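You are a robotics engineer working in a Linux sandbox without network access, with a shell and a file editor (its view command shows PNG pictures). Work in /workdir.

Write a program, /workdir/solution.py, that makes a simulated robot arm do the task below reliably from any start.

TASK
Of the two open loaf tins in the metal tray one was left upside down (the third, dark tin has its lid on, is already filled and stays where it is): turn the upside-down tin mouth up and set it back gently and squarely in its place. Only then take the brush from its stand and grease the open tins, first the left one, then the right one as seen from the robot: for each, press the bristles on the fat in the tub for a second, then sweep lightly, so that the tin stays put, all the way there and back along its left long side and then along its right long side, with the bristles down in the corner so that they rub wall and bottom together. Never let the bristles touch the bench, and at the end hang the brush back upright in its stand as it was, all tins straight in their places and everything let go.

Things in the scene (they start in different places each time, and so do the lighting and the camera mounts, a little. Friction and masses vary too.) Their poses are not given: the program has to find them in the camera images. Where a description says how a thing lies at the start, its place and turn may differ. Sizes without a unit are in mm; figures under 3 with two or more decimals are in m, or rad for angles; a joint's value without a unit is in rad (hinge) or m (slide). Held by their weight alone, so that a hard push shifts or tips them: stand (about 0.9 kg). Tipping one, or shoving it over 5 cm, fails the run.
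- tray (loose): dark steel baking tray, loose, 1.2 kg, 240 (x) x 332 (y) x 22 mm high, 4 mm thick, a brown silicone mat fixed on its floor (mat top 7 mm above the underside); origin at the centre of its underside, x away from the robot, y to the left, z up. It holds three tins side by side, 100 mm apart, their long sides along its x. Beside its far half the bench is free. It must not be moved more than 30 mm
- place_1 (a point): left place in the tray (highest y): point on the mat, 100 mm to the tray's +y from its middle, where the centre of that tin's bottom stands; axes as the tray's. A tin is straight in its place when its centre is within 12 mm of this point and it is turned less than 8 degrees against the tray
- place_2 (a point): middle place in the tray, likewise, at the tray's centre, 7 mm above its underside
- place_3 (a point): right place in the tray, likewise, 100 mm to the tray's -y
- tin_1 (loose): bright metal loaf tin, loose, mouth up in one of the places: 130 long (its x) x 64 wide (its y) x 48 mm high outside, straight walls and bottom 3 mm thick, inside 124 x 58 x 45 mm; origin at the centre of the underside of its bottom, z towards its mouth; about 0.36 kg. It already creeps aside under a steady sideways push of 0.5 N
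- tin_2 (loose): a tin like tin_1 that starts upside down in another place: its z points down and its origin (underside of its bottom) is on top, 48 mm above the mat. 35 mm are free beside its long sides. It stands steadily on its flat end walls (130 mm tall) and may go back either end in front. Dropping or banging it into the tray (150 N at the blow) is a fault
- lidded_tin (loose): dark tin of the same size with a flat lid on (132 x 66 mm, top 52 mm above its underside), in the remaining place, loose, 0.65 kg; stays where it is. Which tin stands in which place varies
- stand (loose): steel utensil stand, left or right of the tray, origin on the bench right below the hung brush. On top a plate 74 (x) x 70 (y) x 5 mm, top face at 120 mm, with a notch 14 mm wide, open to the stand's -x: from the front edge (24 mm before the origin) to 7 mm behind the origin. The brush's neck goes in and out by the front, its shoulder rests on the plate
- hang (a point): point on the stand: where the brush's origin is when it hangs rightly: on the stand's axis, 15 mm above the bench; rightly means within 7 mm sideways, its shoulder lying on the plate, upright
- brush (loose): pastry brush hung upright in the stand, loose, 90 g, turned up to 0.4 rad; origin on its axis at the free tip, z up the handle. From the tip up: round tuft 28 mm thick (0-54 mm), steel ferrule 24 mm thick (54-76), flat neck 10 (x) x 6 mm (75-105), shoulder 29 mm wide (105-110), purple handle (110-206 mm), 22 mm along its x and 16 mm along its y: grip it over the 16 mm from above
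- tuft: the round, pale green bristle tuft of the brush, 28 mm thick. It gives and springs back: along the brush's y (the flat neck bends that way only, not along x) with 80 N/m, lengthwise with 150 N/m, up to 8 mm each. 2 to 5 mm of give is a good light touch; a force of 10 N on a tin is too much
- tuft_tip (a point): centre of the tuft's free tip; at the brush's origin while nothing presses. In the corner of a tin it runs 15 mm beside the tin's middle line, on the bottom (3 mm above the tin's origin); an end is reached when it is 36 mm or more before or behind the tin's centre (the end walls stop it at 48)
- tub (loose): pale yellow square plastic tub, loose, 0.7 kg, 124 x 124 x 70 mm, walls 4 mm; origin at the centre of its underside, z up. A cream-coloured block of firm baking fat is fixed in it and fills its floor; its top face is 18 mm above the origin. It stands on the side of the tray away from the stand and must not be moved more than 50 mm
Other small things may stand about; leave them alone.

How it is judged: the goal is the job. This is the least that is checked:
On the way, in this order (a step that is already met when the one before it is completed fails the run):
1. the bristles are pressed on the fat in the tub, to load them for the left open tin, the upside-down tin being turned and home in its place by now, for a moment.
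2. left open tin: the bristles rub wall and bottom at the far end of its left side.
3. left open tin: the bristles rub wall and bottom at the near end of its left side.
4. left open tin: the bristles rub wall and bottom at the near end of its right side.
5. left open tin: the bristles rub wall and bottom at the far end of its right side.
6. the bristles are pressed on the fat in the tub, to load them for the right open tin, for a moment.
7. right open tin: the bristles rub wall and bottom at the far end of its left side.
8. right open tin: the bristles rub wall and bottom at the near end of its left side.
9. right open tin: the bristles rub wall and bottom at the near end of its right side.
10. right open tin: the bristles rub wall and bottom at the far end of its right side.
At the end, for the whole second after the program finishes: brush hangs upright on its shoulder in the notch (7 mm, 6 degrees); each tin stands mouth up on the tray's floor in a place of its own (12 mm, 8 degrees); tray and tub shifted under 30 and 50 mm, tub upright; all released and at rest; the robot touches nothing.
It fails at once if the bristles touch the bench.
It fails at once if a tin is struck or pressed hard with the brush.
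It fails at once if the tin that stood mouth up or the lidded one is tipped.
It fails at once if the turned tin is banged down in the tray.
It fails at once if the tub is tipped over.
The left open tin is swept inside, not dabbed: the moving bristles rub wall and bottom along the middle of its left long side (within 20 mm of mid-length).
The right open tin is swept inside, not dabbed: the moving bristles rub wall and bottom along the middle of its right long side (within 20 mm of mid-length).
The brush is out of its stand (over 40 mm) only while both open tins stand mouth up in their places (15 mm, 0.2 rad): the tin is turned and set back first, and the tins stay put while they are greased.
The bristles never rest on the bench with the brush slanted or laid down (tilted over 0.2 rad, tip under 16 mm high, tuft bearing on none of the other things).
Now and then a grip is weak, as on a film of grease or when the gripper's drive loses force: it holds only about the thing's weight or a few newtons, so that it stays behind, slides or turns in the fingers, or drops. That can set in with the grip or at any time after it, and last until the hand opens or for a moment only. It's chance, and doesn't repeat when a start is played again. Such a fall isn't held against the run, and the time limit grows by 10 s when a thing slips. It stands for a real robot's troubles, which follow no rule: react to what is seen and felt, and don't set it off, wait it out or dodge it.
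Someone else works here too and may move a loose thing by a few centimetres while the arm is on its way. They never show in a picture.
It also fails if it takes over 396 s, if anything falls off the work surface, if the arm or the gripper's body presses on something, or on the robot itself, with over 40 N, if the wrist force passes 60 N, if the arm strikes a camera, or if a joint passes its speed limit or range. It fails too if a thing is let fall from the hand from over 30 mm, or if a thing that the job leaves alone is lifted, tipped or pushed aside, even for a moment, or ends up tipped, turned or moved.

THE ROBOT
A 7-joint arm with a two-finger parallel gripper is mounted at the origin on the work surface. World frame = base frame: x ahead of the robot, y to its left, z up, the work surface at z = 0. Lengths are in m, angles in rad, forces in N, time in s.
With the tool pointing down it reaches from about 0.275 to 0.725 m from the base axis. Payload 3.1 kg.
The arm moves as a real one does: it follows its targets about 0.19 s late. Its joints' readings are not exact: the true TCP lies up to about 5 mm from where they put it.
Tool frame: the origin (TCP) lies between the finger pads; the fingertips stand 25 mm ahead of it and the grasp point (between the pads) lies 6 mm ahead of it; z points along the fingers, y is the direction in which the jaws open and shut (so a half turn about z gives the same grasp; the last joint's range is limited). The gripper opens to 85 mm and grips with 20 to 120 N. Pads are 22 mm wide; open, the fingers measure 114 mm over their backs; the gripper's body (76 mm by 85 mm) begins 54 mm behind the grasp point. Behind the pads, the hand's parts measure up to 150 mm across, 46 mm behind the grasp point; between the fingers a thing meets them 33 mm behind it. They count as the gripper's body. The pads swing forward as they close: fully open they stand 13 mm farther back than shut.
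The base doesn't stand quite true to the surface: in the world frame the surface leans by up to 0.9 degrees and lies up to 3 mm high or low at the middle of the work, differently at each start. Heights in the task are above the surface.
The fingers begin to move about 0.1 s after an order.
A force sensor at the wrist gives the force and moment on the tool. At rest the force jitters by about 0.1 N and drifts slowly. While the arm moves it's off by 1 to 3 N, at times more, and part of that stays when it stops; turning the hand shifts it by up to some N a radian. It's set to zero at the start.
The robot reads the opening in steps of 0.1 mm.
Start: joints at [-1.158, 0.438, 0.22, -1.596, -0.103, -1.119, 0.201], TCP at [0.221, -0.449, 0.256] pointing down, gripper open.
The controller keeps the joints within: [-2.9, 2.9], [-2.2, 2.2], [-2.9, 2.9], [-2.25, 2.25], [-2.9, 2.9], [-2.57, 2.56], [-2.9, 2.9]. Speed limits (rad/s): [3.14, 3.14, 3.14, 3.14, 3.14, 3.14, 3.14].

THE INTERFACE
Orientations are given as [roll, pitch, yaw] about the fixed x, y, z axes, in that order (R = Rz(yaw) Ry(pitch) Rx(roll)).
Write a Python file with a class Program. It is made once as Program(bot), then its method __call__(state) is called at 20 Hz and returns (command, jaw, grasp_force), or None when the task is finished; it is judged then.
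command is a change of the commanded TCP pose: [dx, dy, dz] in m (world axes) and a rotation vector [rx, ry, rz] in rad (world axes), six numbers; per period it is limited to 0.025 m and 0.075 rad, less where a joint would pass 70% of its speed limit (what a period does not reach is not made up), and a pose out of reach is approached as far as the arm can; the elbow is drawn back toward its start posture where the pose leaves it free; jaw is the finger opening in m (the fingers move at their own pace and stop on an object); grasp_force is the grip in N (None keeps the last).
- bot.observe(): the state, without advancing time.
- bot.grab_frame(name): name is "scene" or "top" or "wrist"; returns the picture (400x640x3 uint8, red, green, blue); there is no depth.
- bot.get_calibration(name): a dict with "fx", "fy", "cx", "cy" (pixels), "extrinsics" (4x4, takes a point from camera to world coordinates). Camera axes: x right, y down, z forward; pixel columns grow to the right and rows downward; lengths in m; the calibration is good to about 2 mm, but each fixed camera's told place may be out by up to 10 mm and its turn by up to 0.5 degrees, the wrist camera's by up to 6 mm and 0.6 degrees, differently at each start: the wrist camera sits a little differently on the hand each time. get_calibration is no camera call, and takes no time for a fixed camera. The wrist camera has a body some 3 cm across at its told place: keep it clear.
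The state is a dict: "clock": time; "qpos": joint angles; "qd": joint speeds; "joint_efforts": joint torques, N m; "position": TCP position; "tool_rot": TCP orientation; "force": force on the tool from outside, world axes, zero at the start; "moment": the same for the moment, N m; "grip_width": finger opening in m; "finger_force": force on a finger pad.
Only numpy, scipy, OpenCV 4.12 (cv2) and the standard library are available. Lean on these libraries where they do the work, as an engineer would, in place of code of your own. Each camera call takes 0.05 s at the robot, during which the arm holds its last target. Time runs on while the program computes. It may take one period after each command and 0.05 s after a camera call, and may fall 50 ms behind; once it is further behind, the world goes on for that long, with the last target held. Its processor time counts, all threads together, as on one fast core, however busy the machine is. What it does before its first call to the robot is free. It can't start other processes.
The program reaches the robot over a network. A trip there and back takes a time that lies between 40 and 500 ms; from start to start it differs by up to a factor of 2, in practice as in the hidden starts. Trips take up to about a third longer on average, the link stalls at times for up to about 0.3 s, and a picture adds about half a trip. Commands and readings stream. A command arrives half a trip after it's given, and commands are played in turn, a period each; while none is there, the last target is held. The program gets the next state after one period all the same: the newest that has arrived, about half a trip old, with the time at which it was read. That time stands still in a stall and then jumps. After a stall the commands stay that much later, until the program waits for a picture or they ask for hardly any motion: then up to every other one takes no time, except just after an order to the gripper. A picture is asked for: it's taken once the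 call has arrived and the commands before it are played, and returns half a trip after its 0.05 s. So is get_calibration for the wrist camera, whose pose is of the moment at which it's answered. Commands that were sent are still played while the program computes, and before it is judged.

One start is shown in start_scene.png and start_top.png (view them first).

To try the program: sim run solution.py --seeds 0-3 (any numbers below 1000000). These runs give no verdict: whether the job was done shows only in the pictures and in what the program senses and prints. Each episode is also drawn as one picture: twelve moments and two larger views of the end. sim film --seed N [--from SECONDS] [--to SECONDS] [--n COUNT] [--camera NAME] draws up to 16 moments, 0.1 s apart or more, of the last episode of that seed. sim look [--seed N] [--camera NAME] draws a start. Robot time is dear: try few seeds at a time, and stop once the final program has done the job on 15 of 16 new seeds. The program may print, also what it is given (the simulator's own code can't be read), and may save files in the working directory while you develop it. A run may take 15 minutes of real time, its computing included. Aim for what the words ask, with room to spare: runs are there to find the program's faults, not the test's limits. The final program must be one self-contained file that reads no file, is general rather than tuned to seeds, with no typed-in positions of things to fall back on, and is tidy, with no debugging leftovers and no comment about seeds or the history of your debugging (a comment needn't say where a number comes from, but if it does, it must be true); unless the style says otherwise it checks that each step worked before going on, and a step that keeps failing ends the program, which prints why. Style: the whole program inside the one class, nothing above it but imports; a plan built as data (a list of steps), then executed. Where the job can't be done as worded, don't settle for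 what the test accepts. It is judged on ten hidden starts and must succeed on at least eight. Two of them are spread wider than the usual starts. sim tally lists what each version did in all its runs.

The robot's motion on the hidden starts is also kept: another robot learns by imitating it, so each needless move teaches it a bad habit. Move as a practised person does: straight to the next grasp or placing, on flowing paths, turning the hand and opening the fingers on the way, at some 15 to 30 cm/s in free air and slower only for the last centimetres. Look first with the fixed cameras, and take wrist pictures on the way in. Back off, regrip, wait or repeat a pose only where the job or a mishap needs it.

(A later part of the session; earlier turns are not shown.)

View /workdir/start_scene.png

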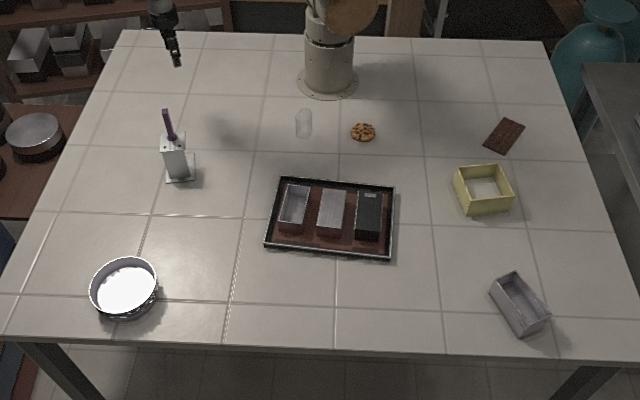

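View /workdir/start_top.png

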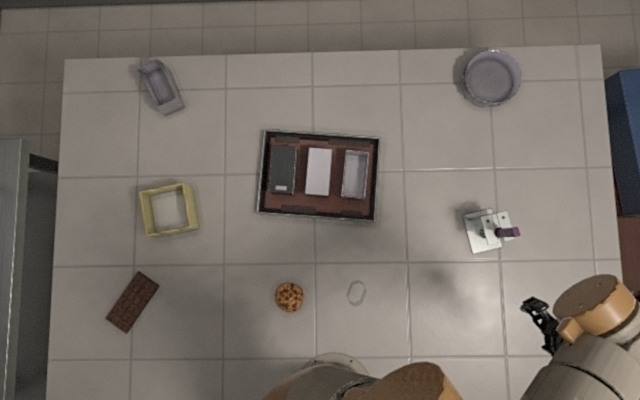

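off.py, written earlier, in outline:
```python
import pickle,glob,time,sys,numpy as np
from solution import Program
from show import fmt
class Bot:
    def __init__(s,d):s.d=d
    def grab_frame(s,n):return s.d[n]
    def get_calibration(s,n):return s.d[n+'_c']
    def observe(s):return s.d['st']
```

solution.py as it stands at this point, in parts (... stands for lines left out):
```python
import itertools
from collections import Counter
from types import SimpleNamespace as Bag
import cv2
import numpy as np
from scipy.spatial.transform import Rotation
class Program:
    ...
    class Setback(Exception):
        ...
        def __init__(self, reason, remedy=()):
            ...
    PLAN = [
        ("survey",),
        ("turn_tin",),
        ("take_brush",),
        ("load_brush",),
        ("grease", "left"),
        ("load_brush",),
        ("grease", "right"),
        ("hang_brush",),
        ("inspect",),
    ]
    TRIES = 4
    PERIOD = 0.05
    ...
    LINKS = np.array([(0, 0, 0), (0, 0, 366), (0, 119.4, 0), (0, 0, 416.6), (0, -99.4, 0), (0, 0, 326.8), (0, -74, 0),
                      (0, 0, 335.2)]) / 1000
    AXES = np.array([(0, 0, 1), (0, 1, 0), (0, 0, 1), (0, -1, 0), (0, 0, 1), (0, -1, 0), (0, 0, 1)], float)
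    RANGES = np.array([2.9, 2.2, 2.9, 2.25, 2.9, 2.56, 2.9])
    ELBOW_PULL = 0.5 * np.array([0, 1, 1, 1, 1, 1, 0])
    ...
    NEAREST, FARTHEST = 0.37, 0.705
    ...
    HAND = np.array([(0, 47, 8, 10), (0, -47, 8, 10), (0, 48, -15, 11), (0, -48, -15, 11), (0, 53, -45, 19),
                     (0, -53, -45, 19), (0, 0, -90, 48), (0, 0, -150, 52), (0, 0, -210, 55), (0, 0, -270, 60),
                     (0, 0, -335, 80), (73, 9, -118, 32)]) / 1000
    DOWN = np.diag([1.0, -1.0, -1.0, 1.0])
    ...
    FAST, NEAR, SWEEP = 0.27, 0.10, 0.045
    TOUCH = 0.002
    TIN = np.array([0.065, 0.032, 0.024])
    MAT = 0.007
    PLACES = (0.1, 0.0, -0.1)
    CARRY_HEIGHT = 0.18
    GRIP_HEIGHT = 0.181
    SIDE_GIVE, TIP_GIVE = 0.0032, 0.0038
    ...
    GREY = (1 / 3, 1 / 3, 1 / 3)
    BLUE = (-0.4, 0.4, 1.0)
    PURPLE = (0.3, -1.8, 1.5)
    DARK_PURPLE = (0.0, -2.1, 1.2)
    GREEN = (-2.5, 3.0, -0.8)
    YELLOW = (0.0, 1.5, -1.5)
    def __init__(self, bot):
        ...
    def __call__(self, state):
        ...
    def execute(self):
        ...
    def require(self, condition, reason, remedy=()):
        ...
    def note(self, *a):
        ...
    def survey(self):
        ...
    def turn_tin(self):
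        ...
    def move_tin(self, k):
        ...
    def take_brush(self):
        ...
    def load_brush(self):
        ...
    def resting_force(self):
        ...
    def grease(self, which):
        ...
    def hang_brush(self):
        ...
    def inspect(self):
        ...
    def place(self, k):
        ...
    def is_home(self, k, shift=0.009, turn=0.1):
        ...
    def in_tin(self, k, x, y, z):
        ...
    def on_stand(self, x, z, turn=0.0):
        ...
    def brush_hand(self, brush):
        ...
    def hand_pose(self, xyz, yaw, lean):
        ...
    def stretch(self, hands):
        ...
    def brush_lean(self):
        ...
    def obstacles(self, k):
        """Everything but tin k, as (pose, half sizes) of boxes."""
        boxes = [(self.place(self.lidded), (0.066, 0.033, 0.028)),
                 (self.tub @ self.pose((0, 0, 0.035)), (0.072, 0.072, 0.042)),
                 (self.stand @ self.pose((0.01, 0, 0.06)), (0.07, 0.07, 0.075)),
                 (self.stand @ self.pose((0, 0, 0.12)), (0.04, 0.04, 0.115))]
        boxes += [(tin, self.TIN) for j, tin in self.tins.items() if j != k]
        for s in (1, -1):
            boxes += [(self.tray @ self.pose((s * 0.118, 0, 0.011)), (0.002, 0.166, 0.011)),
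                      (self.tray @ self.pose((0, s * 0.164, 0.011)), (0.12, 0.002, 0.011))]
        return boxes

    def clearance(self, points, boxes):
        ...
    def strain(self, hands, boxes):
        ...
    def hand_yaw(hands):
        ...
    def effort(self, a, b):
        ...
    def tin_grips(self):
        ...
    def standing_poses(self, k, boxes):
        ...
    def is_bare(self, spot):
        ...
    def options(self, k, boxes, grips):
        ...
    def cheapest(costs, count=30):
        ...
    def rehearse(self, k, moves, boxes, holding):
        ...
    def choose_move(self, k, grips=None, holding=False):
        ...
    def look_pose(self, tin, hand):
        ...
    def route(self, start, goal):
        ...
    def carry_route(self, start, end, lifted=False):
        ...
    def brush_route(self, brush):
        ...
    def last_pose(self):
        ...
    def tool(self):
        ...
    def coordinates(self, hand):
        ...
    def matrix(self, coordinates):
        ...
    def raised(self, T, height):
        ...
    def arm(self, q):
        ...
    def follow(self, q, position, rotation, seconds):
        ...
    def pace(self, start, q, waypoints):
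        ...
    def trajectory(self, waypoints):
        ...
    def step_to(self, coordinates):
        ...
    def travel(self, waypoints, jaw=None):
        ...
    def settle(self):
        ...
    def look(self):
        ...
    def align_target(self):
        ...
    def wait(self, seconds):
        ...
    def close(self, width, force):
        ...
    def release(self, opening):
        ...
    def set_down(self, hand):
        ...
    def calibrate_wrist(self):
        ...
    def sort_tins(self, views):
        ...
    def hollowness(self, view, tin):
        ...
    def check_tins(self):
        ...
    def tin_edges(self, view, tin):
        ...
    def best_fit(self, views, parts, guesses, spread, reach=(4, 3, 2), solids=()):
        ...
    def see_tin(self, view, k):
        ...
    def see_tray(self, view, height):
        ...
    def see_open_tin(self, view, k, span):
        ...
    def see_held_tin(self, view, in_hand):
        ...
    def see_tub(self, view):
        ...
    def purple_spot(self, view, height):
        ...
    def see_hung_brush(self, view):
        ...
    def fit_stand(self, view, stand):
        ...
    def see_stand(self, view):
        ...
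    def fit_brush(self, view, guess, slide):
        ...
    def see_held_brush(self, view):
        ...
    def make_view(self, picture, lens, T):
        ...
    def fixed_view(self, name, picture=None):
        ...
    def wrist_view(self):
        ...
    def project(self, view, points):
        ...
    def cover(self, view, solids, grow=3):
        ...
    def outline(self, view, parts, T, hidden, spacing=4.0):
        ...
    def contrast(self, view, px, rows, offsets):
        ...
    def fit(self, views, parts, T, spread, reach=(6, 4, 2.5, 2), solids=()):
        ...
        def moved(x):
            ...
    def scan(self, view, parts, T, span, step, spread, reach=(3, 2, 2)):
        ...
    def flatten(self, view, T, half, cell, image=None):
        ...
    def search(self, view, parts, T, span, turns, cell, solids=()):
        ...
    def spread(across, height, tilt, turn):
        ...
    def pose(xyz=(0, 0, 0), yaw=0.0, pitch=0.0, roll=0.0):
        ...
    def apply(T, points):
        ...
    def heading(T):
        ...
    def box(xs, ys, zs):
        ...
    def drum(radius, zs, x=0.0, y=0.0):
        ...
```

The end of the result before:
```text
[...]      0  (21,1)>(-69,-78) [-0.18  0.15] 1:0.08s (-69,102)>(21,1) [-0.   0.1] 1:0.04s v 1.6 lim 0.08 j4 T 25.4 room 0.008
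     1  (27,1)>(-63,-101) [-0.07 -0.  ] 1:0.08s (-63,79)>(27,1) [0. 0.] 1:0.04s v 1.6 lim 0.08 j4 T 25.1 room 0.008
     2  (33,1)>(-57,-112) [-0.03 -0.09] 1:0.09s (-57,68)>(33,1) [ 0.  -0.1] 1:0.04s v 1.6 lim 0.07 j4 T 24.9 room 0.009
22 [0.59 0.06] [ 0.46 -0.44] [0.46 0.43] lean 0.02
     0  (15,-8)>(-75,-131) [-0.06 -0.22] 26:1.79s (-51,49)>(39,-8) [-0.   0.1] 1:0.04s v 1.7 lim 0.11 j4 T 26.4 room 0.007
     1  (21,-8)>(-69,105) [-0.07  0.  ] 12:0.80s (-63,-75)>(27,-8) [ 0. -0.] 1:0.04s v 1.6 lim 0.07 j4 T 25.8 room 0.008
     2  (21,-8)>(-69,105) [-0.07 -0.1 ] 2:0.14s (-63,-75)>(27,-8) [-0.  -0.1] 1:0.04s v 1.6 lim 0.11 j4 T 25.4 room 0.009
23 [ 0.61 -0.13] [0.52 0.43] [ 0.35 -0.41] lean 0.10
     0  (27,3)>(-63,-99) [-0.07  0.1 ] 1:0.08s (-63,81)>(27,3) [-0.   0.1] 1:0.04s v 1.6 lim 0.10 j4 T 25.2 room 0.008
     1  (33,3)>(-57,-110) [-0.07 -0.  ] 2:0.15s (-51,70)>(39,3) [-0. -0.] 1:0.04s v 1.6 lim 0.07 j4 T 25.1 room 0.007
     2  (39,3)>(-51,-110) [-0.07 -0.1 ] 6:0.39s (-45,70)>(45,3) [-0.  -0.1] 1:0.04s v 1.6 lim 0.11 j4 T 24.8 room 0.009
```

```bash
cd /workdir; sed -i 's/(0.072, 0.072, 0.042)/(0.064, 0.064, 0.038)/' solution.py; cat > t12.py <<'E'
from off import *
for i,k in ((1,0),(9,0),(17,0),(22,0),(20,2),(7,0)):
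    d=D[i];P=Program(Bot(d));P.state=d['st'];list(P.survey())
    P.turned=k;P.lidded=(k+1)%3;P.tins={k:P.place(k)@P.pose(roll=np.pi),(k+2)%3:P.place((k+2)%3)}
    pace=P.pace
    def pp(a,q,w):
        r=pace(a,q,w);sl=(P.RANGES-np.abs(r[2]));j=np.unravel_index(sl.argmin(),sl.shape);b=r[3];room=P.clearance(b[...,:3],P.obstacles(k))-b[...,3];m=np.unravel_index(room.argmin(),room.shape)
        print('   step %d/%d j%d %.2f'%(j[0],len(sl),j[1]+1,sl.min()),r[0][j[0]+1],r[2][j[0]],'stretch %.3f'%P.stretch(P.matrix(r[0][j[0]+1])),'room %.3f'%room.min(),m[0],m[1]);return r
    P.pace=pp;print(i,k)
    for n,mv in zip(range(2),P.options(k,P.obstacles(k),None)):P.rehearse(k,mv,P.obstacles(k),False)
E
python3 t12.py
```

```text
1 0
   step 10/33 j4 -0.10 [ 0.46 -0.    0.21  0.   -0.37 -0.12] [-0.1   0.2   0.32 -2.35 -0.62 -0.3   0.89] stretch 0.373 room 0.019 32 11
   step 41/42 j4 0.32 [ 0.52  0.12  0.04  0.   -0.37  0.15] [ 0.46  0.83 -0.12 -1.93  0.06 -0.03  0.19] stretch 0.419 room 0.047 0 11
   step 10/34 j4 0.01 [ 0.46 -0.    0.21  0.   -0.29 -0.12] [-0.16  0.21  0.39 -2.24 -0.4  -0.46  0.67] stretch 0.400 room 0.050 16 6
   step 37/41 j4 0.11 [ 0.52  0.12  0.18  0.   -0.47  0.15] [ 0.45  0.5  -0.13 -2.14 -0.69 -0.06  0.88] stretch 0.402 room 0.019 23 11
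9 0
   step 7/35 j4 -0.12 [ 0.41 -0.1   0.2  -0.   -0.36 -0.47] [-0.04  0.24  0.02 -2.37 -0.67 -0.26  1.08] stretch 0.341 room -0.011 17 5
   step 36/40 j4 0.28 [ 0.58  0.2   0.18 -0.   -0.68  0.09] [ 1.05  1.1  -0.88 -1.97 -0.72  0.49  1.48] stretch 0.418 room -0.011 39 5
   step 7/34 j4 -0.12 [ 0.41 -0.1   0.2  -0.   -0.36 -0.47] [-0.04  0.24  0.02 -2.37 -0.67 -0.26  1.08] stretch 0.341 room -0.011 17 5
   step 39/41 j4 0.41 [ 0.58  0.2   0.09 -0.   -0.68  0.09] [ 0.85  0.99 -0.39 -1.84  0.28  0.23  0.36] stretch 0.412 room -0.008 40 5
17 0
   step 7/34 j4 -0.08 [ 0.42 -0.12  0.2  -0.   -0.39 -0.51] [ 0.01  0.3  -0.09 -2.33 -0.71 -0.21  1.11] stretch 0.345 room -0.014 16 5
   step 36/40 j4 0.27 [ 0.57  0.13  0.18 -0.   -0.58 -0.05] [ 0.81  0.79 -0.6  -1.98 -0.87  0.15  1.4 ] stretch 0.424 room -0.002 39 5
   step 7/33 j4 -0.04 [ 0.42 -0.12  0.2  -0.   -0.33 -0.51] [-0.15  0.26  0.09 -2.29 -0.52 -0.34  0.92] stretch 0.365 room -0.002 16 5
   step 39/41 j4 0.34 [ 0.57  0.13  0.09 -0.   -0.68 -0.05] [ 0.77  0.98 -0.39 -1.91  0.32  0.28  0.35] stretch 0.387 room -0.012 40 5
22 0
   step 7/33 j4 -0.12 [ 0.4  -0.12  0.2  -0.   -0.36 -0.59] [-0.06  0.24 -0.   -2.37 -0.7  -0.28  1.18] stretch 0.341 room 0.045 32 11
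   step 39/42 j4 0.40 [ 0.56  0.16  0.13 -0.   -0.68 -0.13] [ 1.02  1.02 -0.6  -1.85  0.22  0.1   0.7 ] stretch 0.400 room 0.046 41 6
   step 7/36 j4 -0.12 [ 0.4  -0.12  0.2  -0.   -0.36 -0.59] [-0.06  0.24 -0.   -2.37 -0.7  -0.28  1.18] stretch 0.341 room 0.046 17 6
   step 35/39 j4 0.25 [ 0.56  0.16  0.18 -0.   -0.68 -0.13] [ 1.16  1.2  -0.99 -2.   -0.6   0.44  1.61] stretch 0.406 room 0.045 22 11
20 2
   step 7/29 j4 0.04 [ 0.43 -0.15  0.16 -0.   -0.26 -0.13] [-0.46  0.35  0.27 -2.21 -0.22 -0.34  0.11] stretch 0.389 room 0.005 23 8
   step 17/37 j7 0.04 [ 0.41 -0.13  0.12  0.   -1.2  -2.1 ] [ 0.26  1.21  0.07 -1.45 -0.73 -1.6   2.86] stretch 0.603 room 0.040 0 7
   step 31/32 j7 0.22 [ 0.41 -0.13  0.12  0.   -1.2  -2.1 ] [ 0.42  1.33 -0.23 -1.33 -0.51 -1.49  2.68] stretch 0.603 room 0.044 31 6
   step 33/37 j4 -0.00 [ 0.43 -0.15  0.18 -0.   -0.26 -0.13] [-0.63  0.26  0.47 -2.25 -0.26 -0.41  0.17] stretch 0.397 room 0.011 24 11
7 0
   step 11/37 j4 -0.08 [ 0.46 -0.03  0.2  -0.   -0.37 -0.31] [-0.03  0.27  0.17 -2.33 -0.76 -0.28  1.13] stretch 0.372 room 0.006 36 11
   step 35/39 j4 0.14 [ 0.53  0.08  0.18 -0.   -0.47 -0.08] [ 0.54  0.55 -0.27 -2.11 -0.75 -0.07  1.15] stretch 0.401 room 0.013 22 11
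   step 11/32 j4 -0.08 [ 0.46 -0.03  0.2  -0.   -0.37 -0.31] [-0.03  0.27  0.17 -2.33 -0.76 -0.28  1.13] stretch 0.372 room 0.013 31 11
   step 20/43 j4 0.23 [0.48 0.12 0.19 0.   1.1  2.08] [ 0.54  0.83  0.46 -2.02 -1.22 -1.53 -0.21] stretch 0.506 room 0.006 22 11
```

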